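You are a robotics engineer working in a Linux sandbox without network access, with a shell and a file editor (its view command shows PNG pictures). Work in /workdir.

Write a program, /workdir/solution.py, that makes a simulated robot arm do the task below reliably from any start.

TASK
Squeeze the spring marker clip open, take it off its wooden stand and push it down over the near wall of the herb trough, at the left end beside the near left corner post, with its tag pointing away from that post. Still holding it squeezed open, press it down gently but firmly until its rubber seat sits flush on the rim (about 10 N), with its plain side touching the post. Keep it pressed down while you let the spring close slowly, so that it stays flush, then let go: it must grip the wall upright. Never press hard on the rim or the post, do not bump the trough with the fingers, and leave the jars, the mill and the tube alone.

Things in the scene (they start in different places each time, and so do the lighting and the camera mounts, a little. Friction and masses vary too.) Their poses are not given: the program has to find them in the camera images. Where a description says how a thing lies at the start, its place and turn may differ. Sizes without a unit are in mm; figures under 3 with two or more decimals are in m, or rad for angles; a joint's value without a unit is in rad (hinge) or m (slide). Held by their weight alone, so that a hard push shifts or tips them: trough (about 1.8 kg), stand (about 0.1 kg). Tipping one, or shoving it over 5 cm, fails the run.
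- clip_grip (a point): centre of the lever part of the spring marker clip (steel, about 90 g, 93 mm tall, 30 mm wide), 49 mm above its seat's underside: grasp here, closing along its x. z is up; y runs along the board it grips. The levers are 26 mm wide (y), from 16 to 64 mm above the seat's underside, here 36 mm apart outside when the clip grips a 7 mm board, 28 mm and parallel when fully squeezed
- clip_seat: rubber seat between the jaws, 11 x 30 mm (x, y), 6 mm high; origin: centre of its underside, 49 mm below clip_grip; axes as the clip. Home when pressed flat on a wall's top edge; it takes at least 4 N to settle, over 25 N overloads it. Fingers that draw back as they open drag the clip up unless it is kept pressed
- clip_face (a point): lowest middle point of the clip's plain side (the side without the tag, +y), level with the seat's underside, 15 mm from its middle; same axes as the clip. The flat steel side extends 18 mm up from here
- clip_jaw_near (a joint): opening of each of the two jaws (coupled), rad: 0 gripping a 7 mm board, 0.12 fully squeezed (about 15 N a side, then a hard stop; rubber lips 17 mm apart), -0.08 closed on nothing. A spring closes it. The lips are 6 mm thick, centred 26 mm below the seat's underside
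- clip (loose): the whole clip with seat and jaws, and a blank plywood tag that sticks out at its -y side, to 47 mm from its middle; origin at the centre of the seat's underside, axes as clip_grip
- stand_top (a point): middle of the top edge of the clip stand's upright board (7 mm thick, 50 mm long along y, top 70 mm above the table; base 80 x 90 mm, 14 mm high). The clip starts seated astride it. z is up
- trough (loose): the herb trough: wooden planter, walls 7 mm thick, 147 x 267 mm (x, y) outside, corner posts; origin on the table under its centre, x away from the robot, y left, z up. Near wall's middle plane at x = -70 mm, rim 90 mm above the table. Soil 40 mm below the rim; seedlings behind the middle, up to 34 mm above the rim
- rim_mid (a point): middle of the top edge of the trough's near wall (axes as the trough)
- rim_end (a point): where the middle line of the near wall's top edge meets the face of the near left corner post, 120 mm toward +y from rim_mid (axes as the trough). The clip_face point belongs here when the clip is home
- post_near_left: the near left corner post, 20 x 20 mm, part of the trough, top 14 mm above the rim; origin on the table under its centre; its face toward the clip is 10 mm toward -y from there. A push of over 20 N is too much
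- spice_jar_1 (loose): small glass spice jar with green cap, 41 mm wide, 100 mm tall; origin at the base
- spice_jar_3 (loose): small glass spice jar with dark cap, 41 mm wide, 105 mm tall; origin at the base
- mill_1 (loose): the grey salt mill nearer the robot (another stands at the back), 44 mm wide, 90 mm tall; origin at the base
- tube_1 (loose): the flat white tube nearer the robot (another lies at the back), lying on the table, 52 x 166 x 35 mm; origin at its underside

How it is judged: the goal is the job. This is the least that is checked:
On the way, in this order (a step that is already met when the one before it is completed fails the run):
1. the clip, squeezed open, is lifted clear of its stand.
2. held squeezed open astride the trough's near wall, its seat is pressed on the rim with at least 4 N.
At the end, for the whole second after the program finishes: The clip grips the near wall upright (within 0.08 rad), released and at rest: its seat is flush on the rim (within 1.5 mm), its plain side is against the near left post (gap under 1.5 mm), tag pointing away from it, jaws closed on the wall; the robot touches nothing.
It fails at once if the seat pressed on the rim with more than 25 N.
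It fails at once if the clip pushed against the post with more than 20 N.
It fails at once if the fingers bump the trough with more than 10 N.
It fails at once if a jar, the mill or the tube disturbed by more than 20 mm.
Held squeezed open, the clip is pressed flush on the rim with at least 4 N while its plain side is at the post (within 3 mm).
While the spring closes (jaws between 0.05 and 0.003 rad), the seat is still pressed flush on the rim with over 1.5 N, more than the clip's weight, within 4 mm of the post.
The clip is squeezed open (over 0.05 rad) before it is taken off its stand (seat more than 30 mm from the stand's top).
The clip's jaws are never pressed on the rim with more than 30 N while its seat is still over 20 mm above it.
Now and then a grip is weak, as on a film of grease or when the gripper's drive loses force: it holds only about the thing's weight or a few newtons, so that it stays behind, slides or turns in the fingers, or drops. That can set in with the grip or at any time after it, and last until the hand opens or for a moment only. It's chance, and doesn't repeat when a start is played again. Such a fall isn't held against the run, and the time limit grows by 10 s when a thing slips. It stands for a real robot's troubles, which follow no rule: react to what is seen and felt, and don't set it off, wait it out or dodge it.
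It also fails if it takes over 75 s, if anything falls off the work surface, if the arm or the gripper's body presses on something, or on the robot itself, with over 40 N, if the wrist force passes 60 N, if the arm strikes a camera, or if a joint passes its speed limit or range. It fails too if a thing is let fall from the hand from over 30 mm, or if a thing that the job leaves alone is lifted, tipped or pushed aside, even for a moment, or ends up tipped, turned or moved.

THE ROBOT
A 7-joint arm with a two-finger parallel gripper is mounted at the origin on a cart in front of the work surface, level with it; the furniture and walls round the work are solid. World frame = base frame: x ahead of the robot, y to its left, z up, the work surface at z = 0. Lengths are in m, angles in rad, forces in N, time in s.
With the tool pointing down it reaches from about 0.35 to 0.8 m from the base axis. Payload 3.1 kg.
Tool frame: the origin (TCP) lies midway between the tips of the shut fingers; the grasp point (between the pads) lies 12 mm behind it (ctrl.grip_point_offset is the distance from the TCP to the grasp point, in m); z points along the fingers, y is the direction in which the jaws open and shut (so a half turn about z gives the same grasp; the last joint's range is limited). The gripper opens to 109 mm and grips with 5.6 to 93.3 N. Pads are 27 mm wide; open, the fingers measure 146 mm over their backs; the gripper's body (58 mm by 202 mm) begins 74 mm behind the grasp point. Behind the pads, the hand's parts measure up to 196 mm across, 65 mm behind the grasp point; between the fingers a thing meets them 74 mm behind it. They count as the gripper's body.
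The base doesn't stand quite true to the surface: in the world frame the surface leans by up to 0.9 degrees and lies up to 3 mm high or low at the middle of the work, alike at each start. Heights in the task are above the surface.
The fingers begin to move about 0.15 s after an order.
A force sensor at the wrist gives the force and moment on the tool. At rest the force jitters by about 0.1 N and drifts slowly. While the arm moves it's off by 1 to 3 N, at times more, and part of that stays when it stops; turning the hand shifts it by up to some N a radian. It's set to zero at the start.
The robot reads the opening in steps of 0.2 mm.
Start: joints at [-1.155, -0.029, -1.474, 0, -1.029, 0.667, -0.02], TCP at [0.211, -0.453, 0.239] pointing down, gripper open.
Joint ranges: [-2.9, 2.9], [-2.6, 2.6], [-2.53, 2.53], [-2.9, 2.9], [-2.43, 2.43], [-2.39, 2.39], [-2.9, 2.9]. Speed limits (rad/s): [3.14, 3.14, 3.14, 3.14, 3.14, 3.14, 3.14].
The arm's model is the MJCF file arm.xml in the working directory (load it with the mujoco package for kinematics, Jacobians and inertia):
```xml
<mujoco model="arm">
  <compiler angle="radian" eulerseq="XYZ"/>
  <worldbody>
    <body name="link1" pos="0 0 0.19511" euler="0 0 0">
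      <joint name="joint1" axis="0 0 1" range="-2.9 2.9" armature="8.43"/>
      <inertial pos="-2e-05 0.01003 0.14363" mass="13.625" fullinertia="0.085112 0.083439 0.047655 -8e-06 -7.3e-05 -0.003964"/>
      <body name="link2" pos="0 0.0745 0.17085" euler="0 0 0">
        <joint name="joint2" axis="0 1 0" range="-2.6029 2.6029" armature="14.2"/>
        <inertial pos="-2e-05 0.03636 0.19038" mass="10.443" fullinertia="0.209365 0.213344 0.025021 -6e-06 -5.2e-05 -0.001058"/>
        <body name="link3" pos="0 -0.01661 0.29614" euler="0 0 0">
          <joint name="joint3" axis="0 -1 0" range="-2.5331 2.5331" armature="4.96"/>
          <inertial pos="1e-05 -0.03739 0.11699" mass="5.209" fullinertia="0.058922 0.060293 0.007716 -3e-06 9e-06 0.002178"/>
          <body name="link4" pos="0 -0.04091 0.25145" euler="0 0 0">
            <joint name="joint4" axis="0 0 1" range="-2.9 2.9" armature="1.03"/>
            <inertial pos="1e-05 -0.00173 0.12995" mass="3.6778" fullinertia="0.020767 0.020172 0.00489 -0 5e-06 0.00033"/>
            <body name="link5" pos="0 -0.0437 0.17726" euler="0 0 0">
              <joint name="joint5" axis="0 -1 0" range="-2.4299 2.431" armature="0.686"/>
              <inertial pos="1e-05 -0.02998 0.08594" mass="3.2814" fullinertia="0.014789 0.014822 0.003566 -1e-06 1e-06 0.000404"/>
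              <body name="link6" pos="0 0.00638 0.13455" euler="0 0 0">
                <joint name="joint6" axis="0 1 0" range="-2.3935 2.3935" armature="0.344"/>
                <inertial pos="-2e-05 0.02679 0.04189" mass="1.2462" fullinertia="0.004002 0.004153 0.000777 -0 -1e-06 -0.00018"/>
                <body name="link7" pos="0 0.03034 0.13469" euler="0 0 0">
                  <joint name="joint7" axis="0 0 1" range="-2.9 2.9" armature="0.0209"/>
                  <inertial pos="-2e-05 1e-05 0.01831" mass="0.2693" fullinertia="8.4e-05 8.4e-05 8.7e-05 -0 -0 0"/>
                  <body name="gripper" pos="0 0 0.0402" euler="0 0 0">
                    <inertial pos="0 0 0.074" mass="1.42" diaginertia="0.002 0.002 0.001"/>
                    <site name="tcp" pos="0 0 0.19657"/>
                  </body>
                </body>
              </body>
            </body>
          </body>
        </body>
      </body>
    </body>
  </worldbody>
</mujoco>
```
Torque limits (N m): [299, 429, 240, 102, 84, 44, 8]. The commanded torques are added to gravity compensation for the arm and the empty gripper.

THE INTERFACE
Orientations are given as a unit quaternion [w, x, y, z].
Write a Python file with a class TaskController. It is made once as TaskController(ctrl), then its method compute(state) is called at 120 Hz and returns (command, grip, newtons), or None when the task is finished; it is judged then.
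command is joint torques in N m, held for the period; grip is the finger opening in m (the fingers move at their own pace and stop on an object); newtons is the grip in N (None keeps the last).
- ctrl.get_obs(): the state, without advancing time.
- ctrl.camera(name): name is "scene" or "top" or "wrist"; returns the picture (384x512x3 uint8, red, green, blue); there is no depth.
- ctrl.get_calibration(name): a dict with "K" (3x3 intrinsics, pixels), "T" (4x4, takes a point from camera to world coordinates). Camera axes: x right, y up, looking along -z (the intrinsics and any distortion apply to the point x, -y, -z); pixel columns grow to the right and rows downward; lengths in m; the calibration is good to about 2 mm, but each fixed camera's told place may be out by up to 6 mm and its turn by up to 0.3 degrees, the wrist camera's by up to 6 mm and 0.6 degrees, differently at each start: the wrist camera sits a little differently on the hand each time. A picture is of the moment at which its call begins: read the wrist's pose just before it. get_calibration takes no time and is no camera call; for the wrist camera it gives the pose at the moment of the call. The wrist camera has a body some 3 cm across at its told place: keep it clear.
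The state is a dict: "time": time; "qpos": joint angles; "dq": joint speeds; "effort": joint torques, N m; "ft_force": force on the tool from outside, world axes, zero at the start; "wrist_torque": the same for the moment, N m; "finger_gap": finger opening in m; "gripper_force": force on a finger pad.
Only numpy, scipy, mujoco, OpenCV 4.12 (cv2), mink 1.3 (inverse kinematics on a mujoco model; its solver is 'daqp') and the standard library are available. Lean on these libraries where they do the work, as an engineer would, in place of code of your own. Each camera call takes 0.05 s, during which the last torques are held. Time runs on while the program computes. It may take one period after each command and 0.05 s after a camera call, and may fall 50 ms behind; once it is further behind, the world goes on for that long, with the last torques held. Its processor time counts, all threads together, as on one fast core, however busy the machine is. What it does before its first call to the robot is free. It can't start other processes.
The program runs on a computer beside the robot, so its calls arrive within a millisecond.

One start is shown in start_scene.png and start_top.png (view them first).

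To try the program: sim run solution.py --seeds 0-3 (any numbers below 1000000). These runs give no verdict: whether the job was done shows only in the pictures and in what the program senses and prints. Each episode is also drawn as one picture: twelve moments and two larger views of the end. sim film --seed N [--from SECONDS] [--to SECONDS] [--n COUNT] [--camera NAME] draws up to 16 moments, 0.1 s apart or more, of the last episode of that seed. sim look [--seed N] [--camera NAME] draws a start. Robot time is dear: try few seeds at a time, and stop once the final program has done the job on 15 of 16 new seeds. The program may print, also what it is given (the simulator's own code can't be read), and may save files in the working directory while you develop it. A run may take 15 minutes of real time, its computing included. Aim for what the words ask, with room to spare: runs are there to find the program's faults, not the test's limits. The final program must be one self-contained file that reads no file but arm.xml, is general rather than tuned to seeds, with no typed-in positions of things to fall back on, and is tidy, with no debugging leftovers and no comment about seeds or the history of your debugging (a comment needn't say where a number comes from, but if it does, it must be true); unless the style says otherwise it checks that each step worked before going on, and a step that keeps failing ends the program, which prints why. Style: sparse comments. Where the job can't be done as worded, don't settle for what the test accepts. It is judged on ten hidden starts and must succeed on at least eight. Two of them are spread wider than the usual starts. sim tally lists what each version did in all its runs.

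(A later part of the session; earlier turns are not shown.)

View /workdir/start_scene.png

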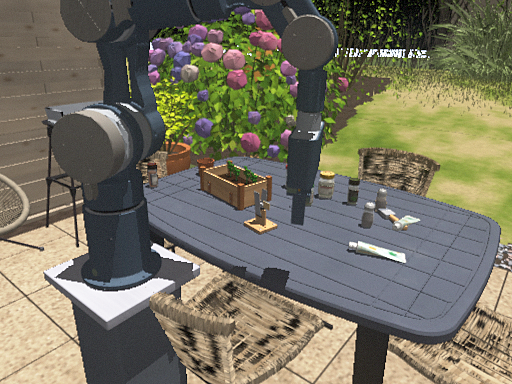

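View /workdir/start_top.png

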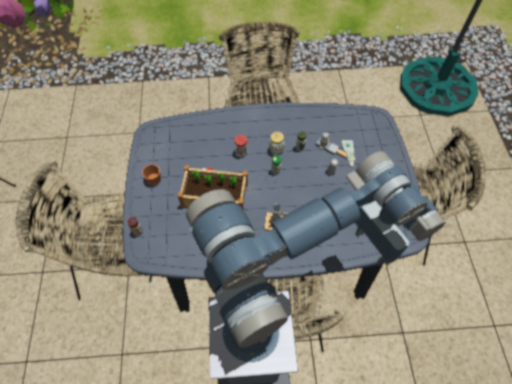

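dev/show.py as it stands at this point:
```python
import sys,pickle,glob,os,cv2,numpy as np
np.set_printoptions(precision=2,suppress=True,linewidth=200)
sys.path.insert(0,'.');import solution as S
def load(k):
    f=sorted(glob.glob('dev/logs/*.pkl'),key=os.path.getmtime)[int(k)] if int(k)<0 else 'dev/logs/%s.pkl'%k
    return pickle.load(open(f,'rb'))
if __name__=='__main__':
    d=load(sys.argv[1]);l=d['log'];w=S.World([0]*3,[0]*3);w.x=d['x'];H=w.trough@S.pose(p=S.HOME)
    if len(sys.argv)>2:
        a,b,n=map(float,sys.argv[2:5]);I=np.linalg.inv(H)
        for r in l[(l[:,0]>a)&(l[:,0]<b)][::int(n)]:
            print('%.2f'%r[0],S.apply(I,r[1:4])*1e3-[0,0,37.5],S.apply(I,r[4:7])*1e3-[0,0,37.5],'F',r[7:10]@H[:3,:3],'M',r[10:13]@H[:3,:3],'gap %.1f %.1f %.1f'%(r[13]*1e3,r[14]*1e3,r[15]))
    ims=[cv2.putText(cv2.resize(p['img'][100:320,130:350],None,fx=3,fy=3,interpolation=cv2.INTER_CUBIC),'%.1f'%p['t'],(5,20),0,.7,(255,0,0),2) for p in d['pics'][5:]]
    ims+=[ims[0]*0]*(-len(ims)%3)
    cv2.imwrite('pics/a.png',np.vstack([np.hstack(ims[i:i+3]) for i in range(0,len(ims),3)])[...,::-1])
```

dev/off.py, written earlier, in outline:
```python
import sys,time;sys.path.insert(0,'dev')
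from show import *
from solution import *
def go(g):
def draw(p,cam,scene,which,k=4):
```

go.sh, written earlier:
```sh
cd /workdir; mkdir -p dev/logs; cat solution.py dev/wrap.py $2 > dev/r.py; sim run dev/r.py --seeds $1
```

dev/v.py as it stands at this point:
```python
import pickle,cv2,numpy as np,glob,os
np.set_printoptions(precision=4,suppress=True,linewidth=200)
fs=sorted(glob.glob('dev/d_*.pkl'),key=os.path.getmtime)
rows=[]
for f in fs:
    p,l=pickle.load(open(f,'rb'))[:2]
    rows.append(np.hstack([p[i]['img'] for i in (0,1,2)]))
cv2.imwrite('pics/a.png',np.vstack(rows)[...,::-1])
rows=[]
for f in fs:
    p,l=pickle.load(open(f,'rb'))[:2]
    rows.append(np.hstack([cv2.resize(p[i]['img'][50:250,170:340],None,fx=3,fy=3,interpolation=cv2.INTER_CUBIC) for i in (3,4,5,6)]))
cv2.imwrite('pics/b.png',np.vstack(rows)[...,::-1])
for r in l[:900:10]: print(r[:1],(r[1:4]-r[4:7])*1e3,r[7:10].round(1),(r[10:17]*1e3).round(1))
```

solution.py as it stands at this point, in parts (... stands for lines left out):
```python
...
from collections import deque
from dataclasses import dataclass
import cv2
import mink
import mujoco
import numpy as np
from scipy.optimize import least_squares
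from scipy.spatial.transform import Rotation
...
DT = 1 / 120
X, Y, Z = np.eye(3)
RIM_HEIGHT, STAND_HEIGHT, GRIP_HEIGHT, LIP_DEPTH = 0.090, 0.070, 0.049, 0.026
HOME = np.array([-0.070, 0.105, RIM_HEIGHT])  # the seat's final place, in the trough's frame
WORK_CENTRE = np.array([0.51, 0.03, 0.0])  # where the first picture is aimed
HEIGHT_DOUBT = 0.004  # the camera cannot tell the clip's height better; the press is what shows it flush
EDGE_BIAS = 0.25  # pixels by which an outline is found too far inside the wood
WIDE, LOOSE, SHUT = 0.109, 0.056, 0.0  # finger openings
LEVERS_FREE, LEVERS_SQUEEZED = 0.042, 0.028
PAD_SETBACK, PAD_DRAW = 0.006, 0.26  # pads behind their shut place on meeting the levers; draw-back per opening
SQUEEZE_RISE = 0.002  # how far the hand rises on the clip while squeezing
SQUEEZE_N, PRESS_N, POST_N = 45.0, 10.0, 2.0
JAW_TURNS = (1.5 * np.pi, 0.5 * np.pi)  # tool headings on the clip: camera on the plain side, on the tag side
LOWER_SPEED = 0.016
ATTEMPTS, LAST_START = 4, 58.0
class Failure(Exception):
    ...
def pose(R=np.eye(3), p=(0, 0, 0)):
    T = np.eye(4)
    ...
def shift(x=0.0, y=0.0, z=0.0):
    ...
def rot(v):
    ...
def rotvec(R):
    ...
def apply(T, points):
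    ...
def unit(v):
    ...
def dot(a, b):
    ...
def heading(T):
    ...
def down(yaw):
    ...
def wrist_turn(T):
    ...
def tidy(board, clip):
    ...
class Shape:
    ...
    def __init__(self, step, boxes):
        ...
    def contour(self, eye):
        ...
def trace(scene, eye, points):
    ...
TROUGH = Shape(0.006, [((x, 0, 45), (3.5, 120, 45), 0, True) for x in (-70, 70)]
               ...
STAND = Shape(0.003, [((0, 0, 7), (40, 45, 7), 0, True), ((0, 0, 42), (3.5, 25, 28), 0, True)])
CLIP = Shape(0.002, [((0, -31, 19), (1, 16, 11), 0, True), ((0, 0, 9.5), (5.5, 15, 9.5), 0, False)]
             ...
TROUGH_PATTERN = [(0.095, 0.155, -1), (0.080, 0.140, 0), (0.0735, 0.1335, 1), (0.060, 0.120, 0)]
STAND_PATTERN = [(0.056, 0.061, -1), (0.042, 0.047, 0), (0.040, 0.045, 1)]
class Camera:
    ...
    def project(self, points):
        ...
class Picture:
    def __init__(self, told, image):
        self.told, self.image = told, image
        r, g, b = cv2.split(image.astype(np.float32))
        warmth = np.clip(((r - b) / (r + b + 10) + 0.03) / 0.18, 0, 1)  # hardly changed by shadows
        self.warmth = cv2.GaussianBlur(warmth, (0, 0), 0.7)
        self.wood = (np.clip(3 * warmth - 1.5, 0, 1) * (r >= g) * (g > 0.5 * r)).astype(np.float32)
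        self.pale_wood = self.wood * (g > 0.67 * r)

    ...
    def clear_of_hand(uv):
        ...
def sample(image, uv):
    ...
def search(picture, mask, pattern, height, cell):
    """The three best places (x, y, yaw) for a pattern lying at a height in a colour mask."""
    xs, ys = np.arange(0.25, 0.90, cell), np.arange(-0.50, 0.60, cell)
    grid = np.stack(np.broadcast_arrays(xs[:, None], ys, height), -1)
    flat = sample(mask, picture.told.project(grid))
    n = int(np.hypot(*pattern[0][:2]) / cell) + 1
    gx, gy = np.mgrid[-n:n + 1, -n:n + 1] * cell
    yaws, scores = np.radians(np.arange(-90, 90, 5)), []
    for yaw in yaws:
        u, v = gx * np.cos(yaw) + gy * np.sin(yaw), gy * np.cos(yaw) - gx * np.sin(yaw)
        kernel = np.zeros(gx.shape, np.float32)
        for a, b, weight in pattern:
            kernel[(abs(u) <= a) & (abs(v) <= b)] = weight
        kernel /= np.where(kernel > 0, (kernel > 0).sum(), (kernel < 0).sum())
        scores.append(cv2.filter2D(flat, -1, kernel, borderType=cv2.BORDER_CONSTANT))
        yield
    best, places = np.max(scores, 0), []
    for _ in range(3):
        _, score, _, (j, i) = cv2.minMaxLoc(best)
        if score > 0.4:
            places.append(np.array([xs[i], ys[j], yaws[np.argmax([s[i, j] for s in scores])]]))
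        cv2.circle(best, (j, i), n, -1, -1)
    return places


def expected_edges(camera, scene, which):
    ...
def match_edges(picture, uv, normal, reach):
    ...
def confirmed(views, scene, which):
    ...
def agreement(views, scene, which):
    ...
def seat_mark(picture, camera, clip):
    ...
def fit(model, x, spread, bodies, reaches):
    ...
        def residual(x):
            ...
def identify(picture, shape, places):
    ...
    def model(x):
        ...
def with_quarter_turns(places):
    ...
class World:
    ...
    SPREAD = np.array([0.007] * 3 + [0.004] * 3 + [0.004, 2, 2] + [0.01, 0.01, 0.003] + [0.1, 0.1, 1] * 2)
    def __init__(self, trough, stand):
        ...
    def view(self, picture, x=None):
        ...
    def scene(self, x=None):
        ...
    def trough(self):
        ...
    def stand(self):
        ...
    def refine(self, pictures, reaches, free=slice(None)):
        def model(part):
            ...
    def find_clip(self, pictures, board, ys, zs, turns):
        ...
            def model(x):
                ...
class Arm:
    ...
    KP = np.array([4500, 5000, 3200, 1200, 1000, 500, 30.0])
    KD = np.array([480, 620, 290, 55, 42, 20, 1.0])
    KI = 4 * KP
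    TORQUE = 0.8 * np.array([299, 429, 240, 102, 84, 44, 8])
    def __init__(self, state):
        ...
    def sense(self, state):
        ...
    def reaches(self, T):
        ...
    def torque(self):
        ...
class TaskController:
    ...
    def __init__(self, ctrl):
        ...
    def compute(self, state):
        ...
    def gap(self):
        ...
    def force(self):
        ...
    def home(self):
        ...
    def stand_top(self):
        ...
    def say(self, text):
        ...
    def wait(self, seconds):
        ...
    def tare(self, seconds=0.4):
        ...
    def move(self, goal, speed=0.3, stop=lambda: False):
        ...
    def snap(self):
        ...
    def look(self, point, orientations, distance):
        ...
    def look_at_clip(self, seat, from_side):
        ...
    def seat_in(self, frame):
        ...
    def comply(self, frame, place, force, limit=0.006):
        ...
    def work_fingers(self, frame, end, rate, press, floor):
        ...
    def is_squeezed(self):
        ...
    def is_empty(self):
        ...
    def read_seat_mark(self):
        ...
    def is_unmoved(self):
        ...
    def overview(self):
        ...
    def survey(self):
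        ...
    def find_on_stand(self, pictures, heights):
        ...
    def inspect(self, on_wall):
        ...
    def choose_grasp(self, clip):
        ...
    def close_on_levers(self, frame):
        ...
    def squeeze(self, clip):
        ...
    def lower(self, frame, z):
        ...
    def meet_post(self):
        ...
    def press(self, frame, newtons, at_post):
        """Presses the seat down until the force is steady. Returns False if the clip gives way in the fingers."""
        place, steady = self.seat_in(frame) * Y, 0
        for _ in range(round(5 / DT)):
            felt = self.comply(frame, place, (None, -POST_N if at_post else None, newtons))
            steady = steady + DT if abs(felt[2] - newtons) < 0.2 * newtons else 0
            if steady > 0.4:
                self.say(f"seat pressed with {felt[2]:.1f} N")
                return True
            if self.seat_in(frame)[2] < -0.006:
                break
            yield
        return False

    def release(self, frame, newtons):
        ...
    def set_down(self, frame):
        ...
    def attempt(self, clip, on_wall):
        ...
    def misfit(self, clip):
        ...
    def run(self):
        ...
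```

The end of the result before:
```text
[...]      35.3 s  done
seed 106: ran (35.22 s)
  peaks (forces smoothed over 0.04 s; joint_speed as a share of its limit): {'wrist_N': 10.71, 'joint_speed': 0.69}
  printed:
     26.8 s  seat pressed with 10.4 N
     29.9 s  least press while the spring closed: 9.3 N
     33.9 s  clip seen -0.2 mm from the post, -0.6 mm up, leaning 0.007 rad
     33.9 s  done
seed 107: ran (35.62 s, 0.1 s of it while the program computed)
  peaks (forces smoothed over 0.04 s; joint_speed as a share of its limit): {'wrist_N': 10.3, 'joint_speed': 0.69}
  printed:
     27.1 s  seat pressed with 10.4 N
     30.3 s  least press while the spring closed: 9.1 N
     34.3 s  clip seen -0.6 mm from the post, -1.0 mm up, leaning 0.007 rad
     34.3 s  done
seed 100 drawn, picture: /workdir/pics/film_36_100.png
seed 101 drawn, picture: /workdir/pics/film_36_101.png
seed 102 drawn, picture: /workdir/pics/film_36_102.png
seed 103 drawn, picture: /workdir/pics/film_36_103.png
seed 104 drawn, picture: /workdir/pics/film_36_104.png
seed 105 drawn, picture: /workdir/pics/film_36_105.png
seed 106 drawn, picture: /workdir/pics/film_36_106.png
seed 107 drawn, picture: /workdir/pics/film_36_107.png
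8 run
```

```bash
cd /workdir; sh dev/go.sh 100,103 | grep -v drawn; cat > dev/c.py <<'E'
import sys;sys.path.insert(0,'dev')
from show import *
from off import P,draw
from solution import *
def go(g):
    try:
        while 1: next(g)
    except StopIteration as e: return e.value
rows=[]
for k in (-1,-2):
    d=load(k);ps=[P(p) for p in d['pics']];w=World([0]*3,[0]*3);w.x=d['x'];print(w.x*1e3)
    st=w.stand@shift(z=.07);v=[w.view(p) for p in ps[3:5]]
    sc=[confirmed(v,w.scene()+[(CLIP,st@shift(y=y))],2) for y in np.arange(-.016,.017,.002)];print([(int(s.sum()),len(s)) for s in sc])
    y=np.arange(-.016,.017,.002)[np.argmax([s.mean() for s in sc])]
    rows.append(np.hstack([draw(*q,w.scene()+[(CLIP,st@shift(y=y))],(1,2))[200:1000,700:1400] for q in v]+[cv2.resize(ps[4].warmth*255,None,fx=4,fy=4)[200:1000,700:1400,None].repeat(3,2).astype(np.uint8)]))
cv2.imwrite('pics/b.png',np.vstack(rows)[...,::-1])
E
python dev/c.py
```

View /workdir/pics/b.png

```text
seed 100: ran (15.29 s, 0.14 s of it while the program computed)
  peaks (forces smoothed over 0.04 s; joint_speed as a share of its limit): {'wrist_N': 3.19, 'joint_speed': 0.69}
  printed:
    dev/logs/17842415.pkl
    Giving up: cannot find the clip on its stand
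seed 103: ran (15.32 s, 0.05 s of it while the program computed)
  peaks (forces smoothed over 0.04 s; joint_speed as a share of its limit): {'wrist_N': 3.11, 'joint_speed': 0.69}
  printed:
    dev/logs/17842200.pkl
    Giving up: cannot find the clip on its stand
2 run
[   2.35   -1.71    4.25    1.1     2.46    1.48    4.89 1045.82 -328.8    12.81   -7.02   -1.11  527.04  141.43 -318.17  614.27 -338.79  409.62]
[(59, 321), (65, 331), (74, 341), (81, 352), (78, 352), (138, 361), (198, 370), (180, 377), (93, 383), (64, 383), (57, 379), (50, 361), (42, 349), (37, 346), (32, 343), (26, 341), (21, 337)]
[   7.15   -2.17    2.94   -2.4     0.91    0.82    3.07  604.5  -938.09   10.66   -5.31   -1.26  639.43   41.7   295.79  594.25 -348.57  161.38]
[(49, 328), (53, 341), (60, 355), (65, 366), (82, 373), (101, 381), (104, 389), (210, 397), (216, 396), (142, 391), (90, 383), (73, 369), (62, 366), (52, 365), (44, 357), (40, 351), (39, 343)]
```

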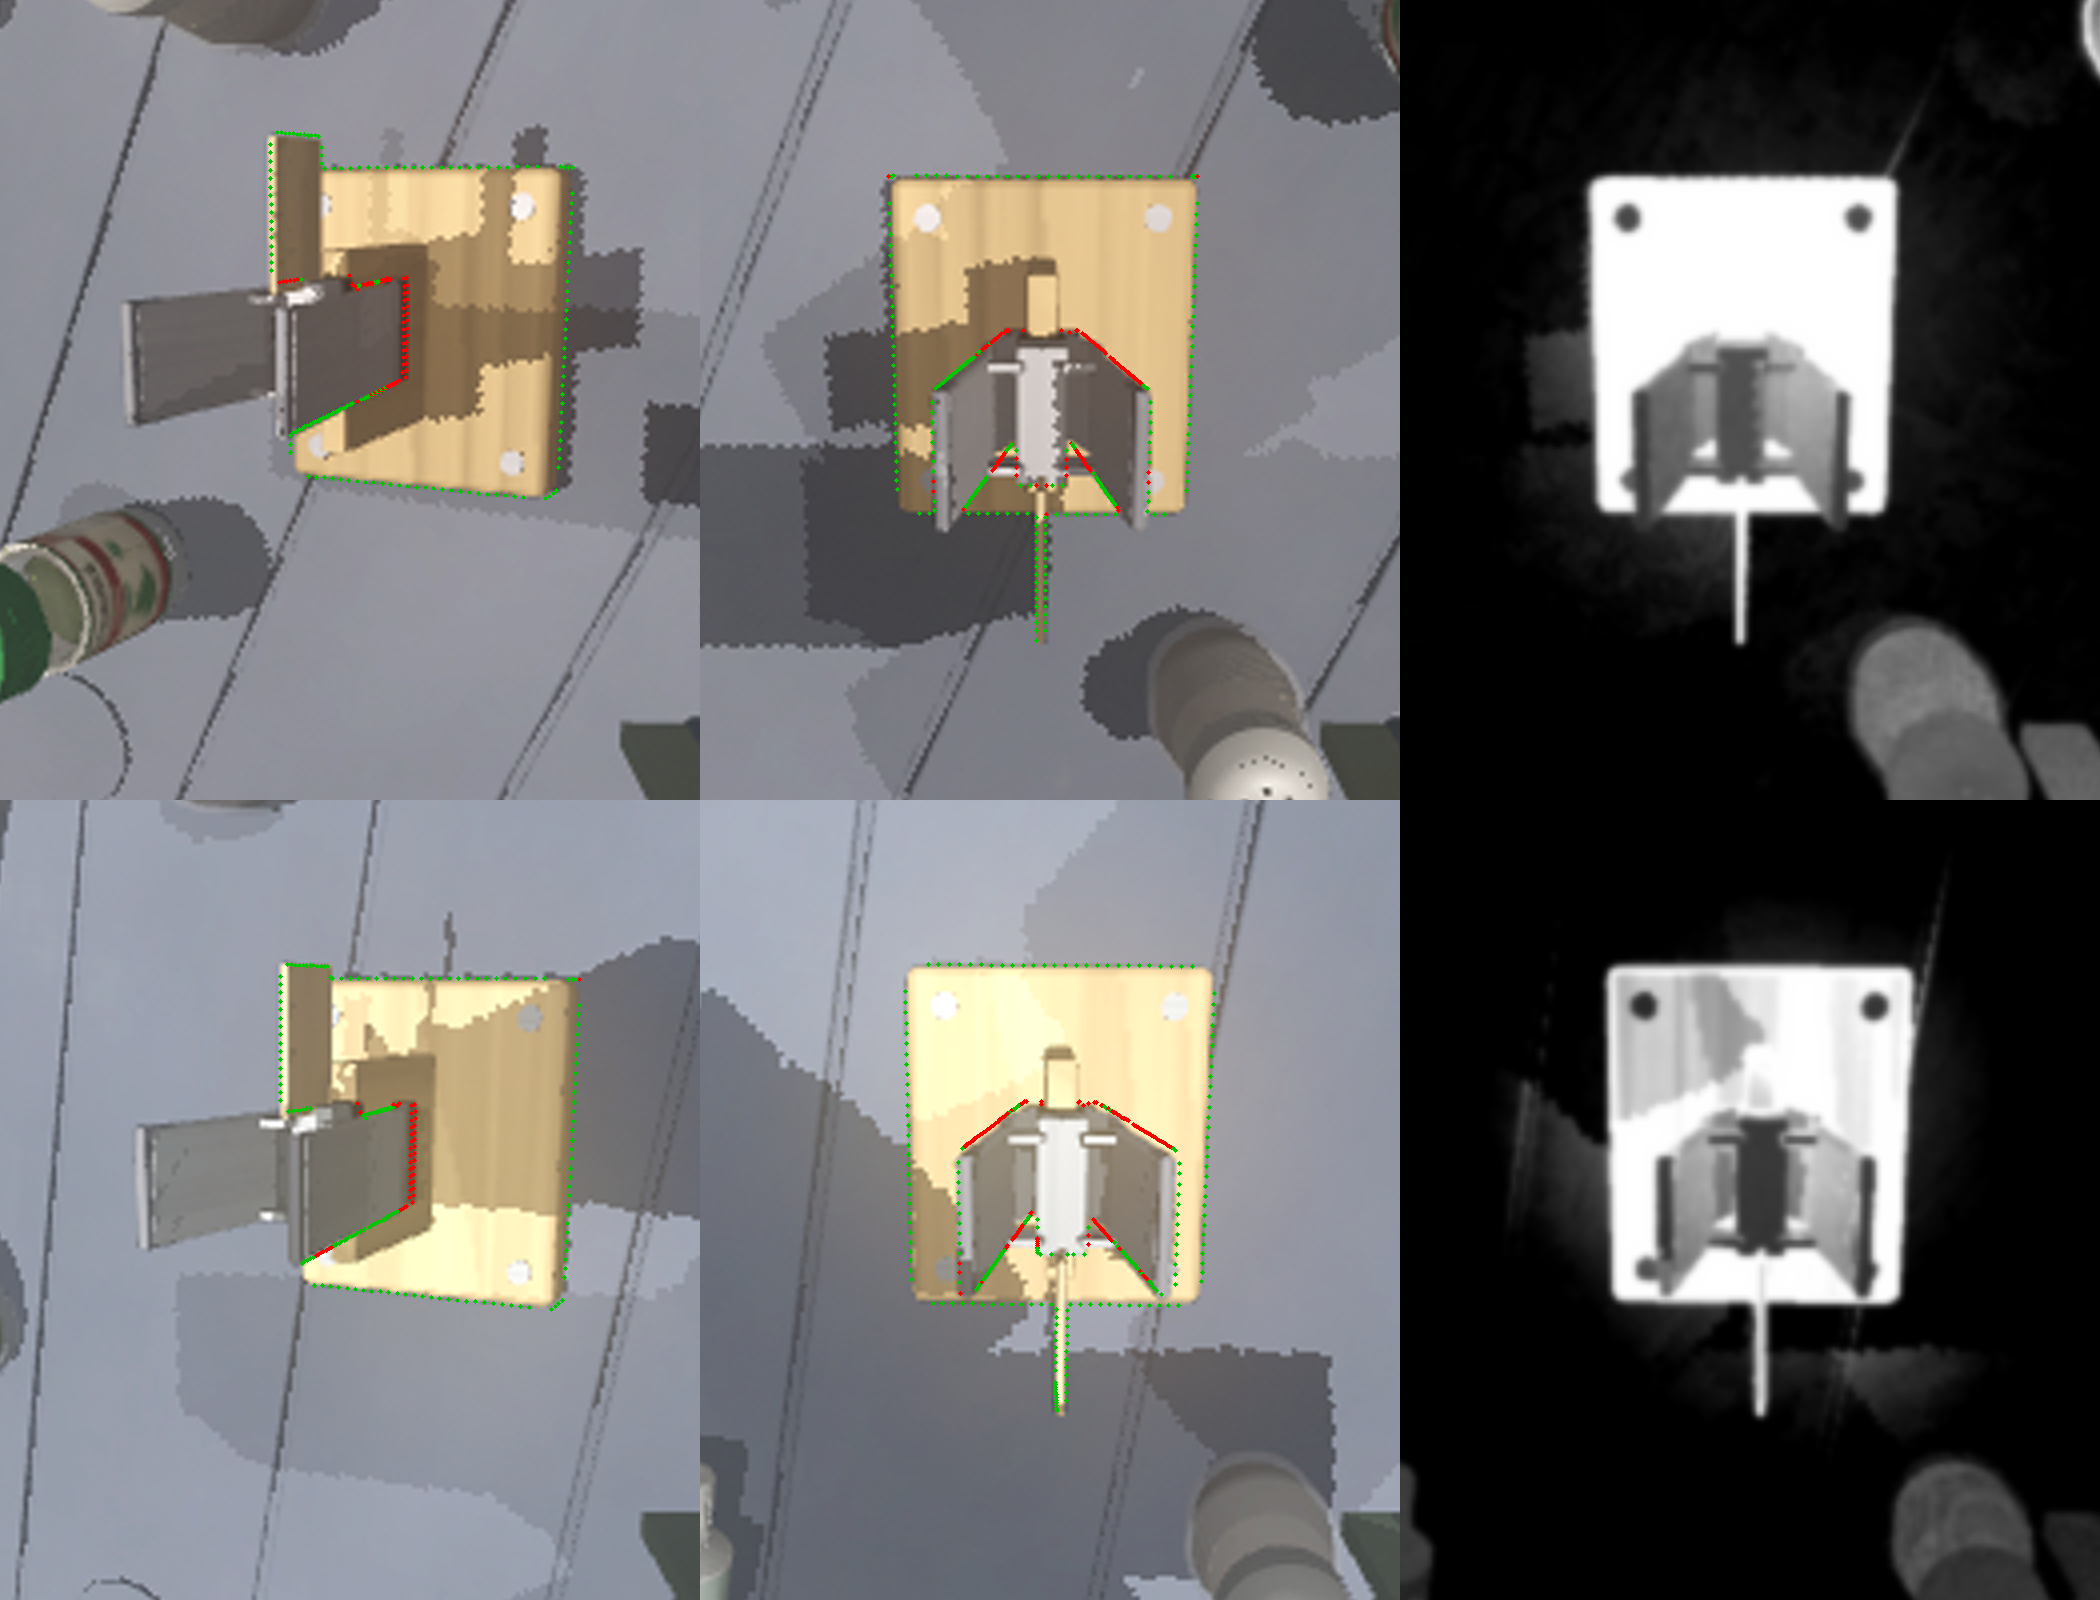

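```bash
cd /workdir; cat > dev/feat.py <<'E'
import sys;sys.path.insert(0,'dev')
from show import *
import solution as S
from solution import *
from multiprocessing import Pool
def go(g):
    try:
        while 1: next(g)
    except StopIteration as e: return e.value
F={'cur':lambda r,g,b:np.clip(((r-b)/(r+b+10)+.03)/.18,0,1),
 'n30':lambda r,g,b:np.clip(((r-b)/(r+b+10)+.03)/.18,0,1.8),
 'n80':lambda r,g,b:np.clip(((r-b)/(r+b+80)+.03)/.15,0,1.8),
 'd':lambda r,g,b:np.clip((r-b+10)/50,0,1.6)}
fs=sorted(glob.glob('dev/logs/*.pkl'),key=os.path.getmtime)[2:]
def one(a):
    f,name,glare=a
    d=pickle.load(open(f,'rb'))
    if len(d['pics'])<5: return None
    ps=[]
    for p in d['pics']:
        im=np.clip(p['img']+np.array(glare),0,255).astype(np.uint8)
        q=Picture(Camera(p['K'],p['T']),im);q.warmth=cv2.GaussianBlur(F[name](*cv2.split(im.astype(np.float32))),(0,0),.7);ps.append(q)
    w=World(d['x'][12:15],d['x'][15:18]);go(w.refine(ps[:5],(10,5,2.5,2)));v=[w.view(p) for p in ps[:5]]
    out=[agreement(v,w.scene(),0),agreement(v,w.scene(),1),*(w.x[9:12]*1e3)]
    st=w.stand@shift(z=.07)
    for t in (0,np.pi):
        c=go(w.find_clip(ps[3:5],st,np.arange(-.016,.017,.004),(0,),(t,)))
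        if c is None: out+=[0]+([np.nan]*2 if t==0 else []);continue
        fo=confirmed(v[3:5],w.scene()+[(CLIP,c)],2);o=np.linalg.inv(st)@c
        out+=[fo.sum()-1.5*(~fo).sum()]+([o[2,3]*1e3,np.arccos(o[2,2])*1e3] if t==0 else [])
    out.append(out[5]-out[8])
    if len(ps)>=10 and d['log'][-1,0]<40:
        H=w.trough@pose(p=HOME);c=go(w.find_clip(ps[-2:],H,np.arange(0,-.045,-.004),(0,),(0,)))
        if c is None: out+=[0]+[np.nan]*4
        else:
            fo=confirmed([w.view(p) for p in ps[-2:]],w.scene()+[(CLIP,c)],2);o=np.linalg.inv(H)@c
            l=d['log'];i=np.flatnonzero((l[:,9]>9)&(l[:,0]>22))[0];j=np.flatnonzero((l[:,15]>40))[0]
            out+=[fo.sum()-1.5*(~fo).sum(),o[1,3]*1e3,o[2,3]*1e3,np.arccos(o[2,2])*1e3,(apply(np.linalg.inv(H),l[i,1:4])-apply(np.linalg.inv(st),l[j,1:4]))[2]*1e3]
    else: out+=[np.nan]*5
    return out
print('agT agS tiltx tilty h | score z lean flipped margin | wallscore y z lean touchz')
with Pool(4) as pool:
  for glare in ((0,0,0),(25,15,5)):
    for name in F:
        r=np.array([x for x in pool.map(one,[(f,name,glare) for f in fs]) if x],float)
        print(glare,name,len(r))
        for fn in (np.nanmin,np.nanmean,np.nanmax): print('   ',' '.join('%7.2f'%x for x in fn(r,0)))
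E
OMP_NUM_THREADS=1 python dev/feat.py 2>&1 | grep -v Warn
```

```text
agT agS tiltx tilty h | score z lean flipped margin | wallscore y z lean touchz
(0, 0, 0) cur 16
       0.99    0.82   10.14  -10.23   -2.09    0.00    0.13    6.36    0.00    0.00  207.00   -0.15   -2.31    2.59   -2.22
       0.99    0.87   12.16   -5.54   -1.47  252.59    1.02   10.72  128.62  123.97  221.72    0.01   -1.26    8.14   -1.01
       0.99    0.90   14.82   -2.15   -1.06  342.00    2.86   14.60  214.50  171.50  241.00    0.20    0.84   14.88   -0.31
(0, 0, 0) n30 16
       0.99    0.83   10.59  -12.11   -1.40  151.50   -0.55    1.99   31.00   97.00  227.50   -0.35   -2.51    1.53   -2.22
       0.99    0.88   12.77   -5.88   -1.03  317.00    0.72    8.66  178.09  138.91  243.39   -0.17   -1.62    4.91   -1.41
       0.99    0.91   15.34   -1.49   -0.50  348.00    2.58   20.35  239.00  162.00  254.00    0.03    0.14    8.38   -0.75
(0, 0, 0) n80 16
       0.99    0.83   10.73  -12.77   -1.35  203.50   -0.76    2.08   83.50   97.00  225.00   -0.37   -2.72    1.57   -2.26
       0.99    0.88   12.99   -5.60   -0.96  320.28    0.48    7.71  182.66  137.62  238.89   -0.20   -1.84    4.94   -1.51
       0.99    0.90   15.65   -0.99   -0.44  347.50    2.52   18.30  241.50  178.50  254.00    0.01    0.08    7.71   -0.80
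(0, 0, 0) d 16
       0.99    0.83   11.26  -12.20   -1.32  284.50   -0.96    2.16  137.50  104.50    0.00   -0.47   -3.17    3.13   -3.04
       0.99    0.88   13.55   -6.25   -0.81  323.66   -0.11    6.47  189.78  133.88  163.89   -0.32   -2.63    5.61   -1.98
       0.99    0.91   16.72    0.34   -0.22  357.50    0.74   13.55  246.50  161.00  244.00   -0.16   -1.72    7.66   -0.70
(25, 15, 5) cur 16
       0.71    0.46    7.55   -9.91   -3.78    0.00   -0.21    5.76    0.00    0.00    0.00   -0.27   -2.50    2.07   -1.80
       0.89    0.72   10.84   -5.36   -1.46    5.94    0.12   12.64    0.00    5.94   30.17    0.00   -1.90   10.82   -0.86
       0.99    0.88   14.68   -0.65    0.45   57.50    0.44   19.52    0.00   57.50  112.00    0.23   -1.26   15.86    0.28
(25, 15, 5) n30 16
       0.85    0.85  -16.23  -10.61   -9.41    0.00   -0.64    1.73    0.00    0.00  193.00   -1.75   -1.90    3.13   -2.03
       0.97    0.88    9.25   -3.73   -2.05  272.97    0.80   13.82  150.50  122.47  234.11   -0.31    1.66   12.50    1.77
       0.99    0.90   16.11   19.22   -0.28  338.00    2.61   53.72  222.00  163.00  260.00    0.17   13.32   51.62   13.17
(25, 15, 5) n80 16
       0.84    0.83   -6.83  -10.79   -7.65    0.00   -1.40    2.42    0.00    0.00  198.00   -1.15   -2.50    2.01   -2.17
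       0.97    0.88   10.23   -3.75   -1.81  288.75    0.69   11.81  158.19  130.56  233.00   -0.27    0.87   10.32    1.12
       0.99    0.90   16.15   18.64   -0.32  339.50    2.54   52.86  224.50  160.50  253.50    0.07    9.33   40.50   10.44
(25, 15, 5) d 16
       0.99    0.83   10.88  -11.20   -1.23  135.00   -1.24    2.58    0.00  101.00    0.00   -0.31   -3.11    3.50   -2.48
       0.99    0.88   13.11   -5.89   -0.87  301.50   -0.10    7.36  169.16  132.34  160.89   -0.17   -2.52    5.54   -1.69
       0.99    0.90   15.68   -1.63   -0.44  346.00    0.83   15.31  244.00  166.50  237.00   -0.01   -1.94    7.56   -0.93
```

```bash
cd /workdir; python - <<'E'
s=open('dev/feat.py').read()
a=s.index("F={");b=s.index("fs=")
s=s[:a]+"""F={'d30':lambda r,g,b:np.clip((r-b+10)/30,0,2.6),
 'd20':lambda r,g,b:np.clip((r-b+10)/20,0,3.5),
 'n300':lambda r,g,b:np.clip(((r-b)/(r+b+300)+.02)/.06,0,2.5)}
"""+s[b:]
open('dev/feat.py','w').write(s)
E
OMP_NUM_THREADS=1 python dev/feat.py 2>&1 | grep -v Warn
```

```text
agT agS tiltx tilty h | score z lean flipped margin | wallscore y z lean touchz
(0, 0, 0) d30 16
       0.99    0.86   11.37  -12.23   -1.31  307.50   -0.99    1.76  171.50   92.00  234.50   -0.45   -3.04    2.16   -3.03
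       0.99    0.89   13.54   -6.15   -0.81  346.22   -0.17    6.48  214.16  132.06  245.11   -0.26   -2.38    5.15   -1.88
       0.99    0.92   16.67    0.50   -0.24  377.50    0.67   13.49  264.50  165.50  256.50   -0.12   -0.15    7.57   -0.68
(0, 0, 0) d20 16
       0.99    0.88   10.80  -11.63   -1.28  310.50   -1.12    0.50  179.00   95.00  239.50   -0.38   -3.01    1.78   -2.81
       0.99    0.90   13.43   -6.03   -0.84  351.59   -0.19    6.38  225.22  126.38  253.67   -0.20   -2.32    5.08   -1.76
       0.99    0.94   16.26   -0.12   -0.33  380.00    0.56   13.55  271.50  158.00  260.50   -0.09   -0.30    7.67   -0.83
(0, 0, 0) n300 16
       0.99    0.85   11.22  -11.95   -1.25  306.00   -0.94    0.99  167.50   96.00  235.00   -0.41   -2.89    1.54   -2.43
       0.99    0.89   13.34   -5.95   -0.91  342.72    0.17    6.89  208.62  134.09  248.39   -0.22   -2.09    4.95   -1.71
       0.99    0.91   15.68   -0.66   -0.38  366.50    1.41   12.54  256.50  168.50  259.00   -0.07    0.06    7.64   -0.77
(25, 15, 5) d30 16
       0.99    0.86   10.79  -11.00   -1.29  293.00   -1.27    3.21  149.00   96.00  229.00   -0.24   -3.07    2.06   -2.45
       0.99    0.89   13.01   -5.79   -0.90  337.28   -0.19    7.55  207.91  129.38  243.22   -0.11   -2.23    5.00   -1.59
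       0.99    0.92   15.70   -1.85   -0.45  366.00    0.54   15.09  256.50  163.50  257.00    0.01   -0.19    7.36   -0.94
(25, 15, 5) d20 16
       0.99    0.87   10.49  -10.31   -1.49  293.50   -1.04    3.98  146.50   89.00  235.50   -0.17   -2.86    2.09   -2.28
       0.99    0.90   12.73   -5.70   -1.05  342.19    0.24    8.79  212.66  129.53  250.67   -0.03   -2.00    5.02   -1.39
       0.99    0.94   15.63   -1.48   -0.52  370.50    1.84   16.04  269.00  167.50  258.50    0.09   -0.08    9.01   -0.77
(25, 15, 5) n300 16
       0.99    0.85   10.00  -10.88   -1.50  148.00   -1.35    3.32    0.00   90.00  232.50   -0.30   -2.98    1.83   -2.47
       0.99    0.89   12.93   -5.55   -0.96  323.56    0.39    8.68  190.03  133.53  247.83   -0.11   -2.04    5.16   -1.54
       0.99    0.91   15.94   -1.66   -0.46  354.50    2.20   18.56  253.50  163.50  254.50    0.06    0.01    8.12   -0.72
```

```bash
cd /workdir; python - <<'E'
s=open('solution.py').read()
def rep(a,b):
    global s
    assert s.count(a)==1,(a,s.count(a)); s=s.replace(a,b)
a=s.index("        warmth = np.clip(");b=s.index("        self.pale_wood")
s=s[:a]+'''        warmth = np.clip((r - b + 10) / 30, 0, 2.6)  # red minus blue: its edges survive shadows and glare
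        self.warmth = cv2.GaussianBlur(warmth, (0, 0), 0.7)
        self.wood = (np.clip((r - b - 14) / 14, 0, 1) * (r >= g) * (g > 0.5 * r)).astype(np.float32)
'''+s[b:]
rep("[2] < -0.006","[2] < -0.007")
open('solution.py','w').write(s)
E
cat > dev/co.py <<'E'
import sys;sys.path.insert(0,'dev')
from show import *
import solution as S
from solution import *
from multiprocessing import Pool
def go(g):
    try:
        while 1: next(g)
    except StopIteration as e: return e.value
ag=S.agreement
def one(a):
    f,glare,gain=a;d=pickle.load(open(f,'rb'))
    if len(d['pics'])<5: return ''
    mk=lambda p:Picture(Camera(p['K'],p['T']),np.clip(p['img']*np.array(gain)+glare,0,255).astype(np.uint8))
    p=mk(d['pics'][0]);sc=[]
    S.agreement=lambda *a:(sc.append(ag(*a)),sc[-1])[1]
    tr=go(identify(p,TROUGH,go(search(p,p.wood,TROUGH_PATTERN,.09,.006))));a=sorted(sc)[-2:];sc.clear()
    st=go(identify(p,STAND,with_quarter_turns(go(search(p,p.pale_wood,STAND_PATTERN,.014,.004)))));b=sorted(sc)[-3:];sc.clear()
    if tr is None or st is None: return 'FAIL %s %s'%(a,b)
    s2=go(identify(mk(d['pics'][4]),STAND,with_quarter_turns([st])))
    return '%s %s %s | err %s %s'%(np.array(a),np.array(b),np.array(sc),(tr-d['x'][12:15])*1e3//1,(s2-d['x'][15:18])*1e3//1)
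fs=sorted(glob.glob('dev/logs/*.pkl'),key=os.path.getmtime)[9:]
with Pool(4) as pool:
  for glare,gain in (((0,0,0),1),((20,12,4),1),((0,0,0),(.62,.65,.7))):
    print(glare,gain);print('\n'.join(pool.map(one,[(f,glare,gain) for f in fs])))
E
OMP_NUM_THREADS=1 python dev/co.py
```

```text
(0, 0, 0) 1
[0.24 0.99] [0.7  0.87 0.88] [0.97 0.5 ] | err [-5.  7. -2.] [-7.  0. -1.]
[0.28 0.99] [0.54 0.67 0.85] [0.96 0.5 ] | err [-6. -1. -3.] [ 0. -3. -4.]
[0.24 0.99] [0.46 0.78 0.89] [0.92 0.48] | err [-5.  6.  4.] [-6. -3.  3.]
[0.29 0.99] [0.6  0.69 0.87] [0.97 0.5 ] | err [-4.  0. -5.] [-1.  2. -3.]
[0.24 0.99] [0.46 0.78 0.89] [0.92 0.49] | err [-5.  6.  5.] [-7. -3.  6.]
[0.08 0.99] [0.64 0.71 0.87] [0.97 0.5 ] | err [-5.  1.  1.] [-2. -2.  2.]
[0.15 0.98] [0.54 0.59 0.88] [0.97 0.47] | err [ 1. -3. -3.] [1. 1. 1.]
[0.1  0.99] [0.48 0.62 0.9 ] [0.97 0.44] | err [-2. -2.  5.] [ 0. -1.  7.]
[0.1  0.99] [0.54 0.61 0.87] [0.97 0.47] | err [-5. -4. -4.] [ 2. -2. -5.]
[0.09 0.99] [0.62 0.64 0.9 ] [0.93 0.49] | err [-3. -1. -6.] [ 0. -4. -6.]
(20, 12, 4) 1
[0.29 0.99] [0.68 0.8  0.88] [0.97 0.5 ] | err [-5.  7. -2.] [-7.  0. -2.]
[0.26 0.99] [0.59 0.67 0.85] [0.96 0.51] | err [-6. -1. -3.] [ 0. -3. -3.]
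[0.23 0.99] [0.   0.77 0.89] [0.9  0.48] | err [-5.  5.  4.] [-6. -3.  2.]
[0.28 0.99] [0.6  0.69 0.87] [0.97 0.5 ] | err [-4.  0. -5.] [-1.  2. -3.]
[0.23 0.99] [0.   0.77 0.89] [0.9  0.48] | err [-5.  5.  5.] [-7. -2.  6.]
[0.08 0.99] [0.64 0.72 0.88] [0.97 0.5 ] | err [-5.  1.  1.] [-2. -2.  2.]
[0.13 0.98] [0.54 0.54 0.88] [0.97 0.47] | err [ 1. -3. -3.] [1. 2. 1.]
[0.08 0.99] [0.58 0.59 0.89] [0.97 0.44] | err [-2. -2.  5.] [ 0. -1.  7.]
[0.12 0.99] [0.56 0.6  0.88] [0.97 0.47] | err [-5. -4. -4.] [ 2. -2. -7.]
[0.09 0.99] [0.62 0.79 0.9 ] [0.93 0.5 ] | err [-3. -1. -6.] [ 0. -3. -4.]
(0, 0, 0) (0.62, 0.65, 0.7)
[0.99] [0.85 0.85] [0.95 0.48] | err [-5.  7. -2.] [-8.  0. -1.]
[0.99] [0.63 0.82] [0.94 0.48] | err [-6. -1. -4.] [ 0. -3. -6.]
[0.99] [0.39 0.76 0.88] [0.9  0.47] | err [-5.  6.  4.] [-6. -3.  3.]
[0.99] [0.67 0.83] [0.97 0.5 ] | err [-4.  0. -5.] [-1.  2. -3.]
[0.99] [0.39 0.76 0.88] [0.9  0.47] | err [-5.  6.  4.] [-7. -3.  5.]
[0.99] [0.66 0.84] [0.97 0.49] | err [-4.  1.  0.] [-1. -2.  2.]
[0.98] [0.45 0.51 0.87] [0.97 0.46] | err [ 1. -3. -4.] [1. 2. 1.]
[0.99] [0.58 0.87] [0.97 0.43] | err [-2. -2.  4.] [ 0. -1.  7.]
FAIL [] [np.float64(0.5163934426229508), np.float64(0.5691056910569106), np.float64(0.8134328358208955)]
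[0.99] [0.61 0.81] [0.9  0.47] | err [-3. -1. -6.] [ 0. -4. -5.]
```

```bash
cd /workdir; python - <<'E'
s=open('solution.py').read()
def rep(a,b):
    global s
    assert s.count(a)==1,(a,s.count(a)); s=s.replace(a,b)
rep("""        self.wood = (np.clip((r - b - 14) / 14, 0, 1) * (r >= g) * (g > 0.5 * r)).astype(np.float32)
""","""        table = np.median(warmth[:200:4, ::4])
        self.wood = (np.clip(2 * (warmth - table) - 0.8, 0, 1) * (r >= g) * (g > 0.5 * r)).astype(np.float32)
""")
rep("""    for _ in range(3):
        _, score""","""    enough = max(0.4, best.max() - 0.15)
    for _ in range(3):
        _, score""")
rep("if score > 0.4:","if score > enough:")
rep("The three best places","Up to three good places")
open('solution.py','w').write(s)
E
OMP_NUM_THREADS=1 python dev/co.py
```

```text
(0, 0, 0) 1
[0.99] [0.87 0.88] [0.97 0.5 ] | err [-5.  7. -2.] [-7.  0. -1.]
[0.99] [0.67 0.85] [0.96 0.5 ] | err [-6. -1. -3.] [ 0. -3. -4.]
[0.99] [0.78 0.89] [0.92 0.48] | err [-5.  6.  4.] [-6. -3.  3.]
[0.99] [0.   0.59 0.87] [0.97 0.5 ] | err [-4.  0. -5.] [-1.  2. -3.]
[0.99] [0.78 0.89] [0.92 0.49] | err [-5.  6.  5.] [-7. -3.  6.]
[0.99] [0.71 0.87] [0.97 0.5 ] | err [-5.  1.  1.] [-2. -2.  2.]
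[0.98] [0.59 0.88] [0.97 0.47] | err [ 1. -3. -3.] [1. 1. 1.]
[0.99] [0.48 0.62 0.9 ] [0.97 0.44] | err [-2. -2.  5.] [ 0. -1.  7.]
[0.99] [0.61 0.87] [0.97 0.47] | err [-5. -4. -4.] [ 2. -2. -5.]
[0.99] [0.85 0.9 ] [0.93 0.49] | err [-3. -1. -6.] [ 0. -4. -6.]
(20, 12, 4) 1
[0.99] [0.8  0.88] [0.97 0.5 ] | err [-5.  7. -2.] [-7.  0. -2.]
[0.99] [0.59 0.85] [0.96 0.51] | err [-6. -1. -3.] [ 0. -3. -3.]
[0.99] [0.77 0.89] [0.9  0.48] | err [-5.  5.  4.] [-6. -3.  2.]
[0.99] [0.   0.58 0.87] [0.97 0.5 ] | err [-4.  0. -5.] [-1.  2. -3.]
[0.99] [0.77 0.89] [0.9  0.48] | err [-5.  5.  5.] [-7. -2.  6.]
[0.99] [0.72 0.88] [0.97 0.5 ] | err [-5.  1.  1.] [-2. -2.  2.]
[0.98] [0.53 0.88] [0.97 0.47] | err [ 1. -3. -3.] [1. 2. 1.]
[0.99] [0.58 0.59 0.89] [0.97 0.44] | err [-2. -2.  5.] [ 0. -1.  7.]
[0.99] [0.6  0.88] [0.97 0.47] | err [-5. -4. -4.] [ 2. -2. -7.]
[0.99] [0.79 0.9 ] [0.93 0.5 ] | err [-3. -1. -6.] [ 0. -3. -4.]
(0, 0, 0) (0.62, 0.65, 0.7)
[0.99] [0.85 0.85] [0.95 0.48] | err [-5.  7. -2.] [-8.  0. -1.]
[0.99] [0.65 0.82] [0.94 0.48] | err [-6. -1. -4.] [ 0. -3. -5.]
[0.99] [0.76 0.88] [0.9  0.47] | err [-5.  6.  4.] [-6. -3.  3.]
[0.99] [0.67 0.83] [0.97 0.5 ] | err [-4.  0. -5.] [-1.  2. -3.]
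[0.99] [0.76 0.88] [0.9  0.47] | err [-5.  6.  4.] [-7. -3.  5.]
[0.99] [0.66 0.84] [0.97 0.49] | err [-4.  1.  1.] [-1. -2.  2.]
[0.98] [0.51 0.87] [0.97 0.46] | err [ 1. -3. -4.] [1. 2. 1.]
[0.99] [0.58 0.87] [0.97 0.43] | err [-2. -2.  4.] [ 0. -1.  7.]
[0.99] [0.56 0.57 0.81] [0.97 0.47] | err [-5. -4. -3.] [ 2. -2. -4.]
[0.99] [0.61 0.81] [0.9  0.47] | err [-3. -1. -6.] [ 0. -4. -5.]
```

```bash
cd /workdir; sim run solution.py --seeds 100,103 2>&1 | cut -c1-170; sim run solution.py --seeds 200-207 2>&1 | cut -c1-170
```

```text
seed 100: ran (38.61 s, 0.1 s of it while the program computed)
  peaks (forces smoothed over 0.04 s; joint_speed as a share of its limit): {'wrist_N': 11.53, 'joint_speed': 0.69}
  printed:
     30.1 s  seat pressed with 11.7 N
     33.3 s  least press while the spring closed: 8.0 N
     37.3 s  clip seen -0.0 mm from the post, -2.6 mm up, leaning 0.004 rad
     37.3 s  done
seed 103: ran (74.68 s, 0.1 s of it while the program computed)
  peaks (forces smoothed over 0.04 s; joint_speed as a share of its limit): {'wrist_N': 6.54, 'joint_speed': 0.69}
  printed:
     22.1 s  seat pressed with 4.9 N
     31.2 s  the clip slipped as it was lifted
     40.3 s  seat pressed with 5.8 N
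     49.5 s  the clip slipped as it was lifted
     66.3 s  seat pressed with 5.0 N
     73.4 s  the clip slipped on the way
    Giving up: the clip slipped on the way, and no attempts or time are left
seed 100 drawn, picture: /workdir/pics/film_40_100.png
seed 103 drawn, picture: /workdir/pics/film_40_103.png
2 run
seed 200: ran (36.23 s)
  peaks (forces smoothed over 0.04 s; joint_speed as a share of its limit): {'wrist_N': 11.72, 'joint_speed': 0.69}
  printed:
     27.7 s  seat pressed with 11.6 N
     30.9 s  least press while the spring closed: 8.0 N
     34.9 s  clip seen -0.2 mm from the post, -2.9 mm up, leaning 0.005 rad
     34.9 s  done
seed 201: ran (36.36 s, 0.05 s of it while the program computed)
  peaks (forces smoothed over 0.04 s; joint_speed as a share of its limit): {'wrist_N': 10.35, 'joint_speed': 0.69}
  printed:
     27.9 s  seat pressed with 10.8 N
     31.0 s  least press while the spring closed: 8.8 N
     35.1 s  clip seen -0.2 mm from the post, -2.0 mm up, leaning 0.004 rad
     35.1 s  done
seed 202: ran (34.37 s, 0.07 s of it while the program computed)
  peaks (forces smoothed over 0.04 s; joint_speed as a share of its limit): {'wrist_N': 9.87, 'joint_speed': 0.69}
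  printed:
     25.9 s  seat pressed with 10.5 N
     29.1 s  least press while the spring closed: 9.2 N
     33.1 s  clip seen -0.1 mm from the post, -1.2 mm up, leaning 0.002 rad
     33.1 s  done
seed 203: ran (35.89 s)
  peaks (forces smoothed over 0.04 s; joint_speed as a share of its limit): {'wrist_N': 10.97, 'joint_speed': 0.69}
  printed:
     27.4 s  seat pressed with 11.1 N
     30.6 s  least press while the spring closed: 8.7 N
     34.6 s  clip seen -0.3 mm from the post, -2.0 mm up, leaning 0.007 rad
     34.6 s  done
seed 204: ran (36.08 s)
  peaks (forces smoothed over 0.04 s; joint_speed as a share of its limit): {'wrist_N': 10.84, 'joint_speed': 0.69}
  printed:
     27.6 s  seat pressed with 10.9 N
     30.8 s  least press while the spring closed: 9.1 N
     34.8 s  clip seen -0.4 mm from the post, -2.9 mm up, leaning 0.003 rad
     34.8 s  done
seed 205: ran (35.43 s, 0.15 s of it while the program computed)
  peaks (forces smoothed over 0.04 s; joint_speed as a share of its limit): {'wrist_N': 10.08, 'joint_speed': 0.69}
  printed:
     27.0 s  seat pressed with 10.7 N
     30.1 s  least press while the spring closed: 8.9 N
     34.1 s  clip seen 0.3 mm from the post, -0.3 mm up, leaning 0.005 rad
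     34.1 s  done
seed 206: ran (38.48 s)
  peaks (forces smoothed over 0.04 s; joint_speed as a share of its limit): {'wrist_N': 10.31, 'joint_speed': 0.69}
  printed:
     30.0 s  seat pressed with 10.8 N
     33.2 s  least press while the spring closed: 8.9 N
     37.2 s  clip seen 0.1 mm from the post, -2.3 mm up, leaning 0.003 rad
     37.2 s  done
seed 207: ran (36.17 s, 0.2 s of it while the program computed)
  peaks (forces smoothed over 0.04 s; joint_speed as a share of its limit): {'wrist_N': 10.18, 'joint_speed': 0.69}
  printed:
     27.7 s  seat pressed with 10.7 N
     30.8 s  least press while the spring closed: 8.8 N
     34.9 s  clip seen 0.0 mm from the post, -2.1 mm up, leaning 0.003 rad
     34.9 s  done
seed 200 drawn, picture: /workdir/pics/film_48_200.png
seed 201 drawn, picture: /workdir/pics/film_48_201.png
seed 202 drawn, picture: /workdir/pics/film_48_202.png
seed 203 drawn, picture: /workdir/pics/film_48_203.png
seed 204 drawn, picture: /workdir/pics/film_48_204.png
seed 205 drawn, picture: /workdir/pics/film_48_205.png
seed 206 drawn, picture: /workdir/pics/film_48_206.png
seed 207 drawn, picture: /workdir/pics/film_48_207.png
8 run
```

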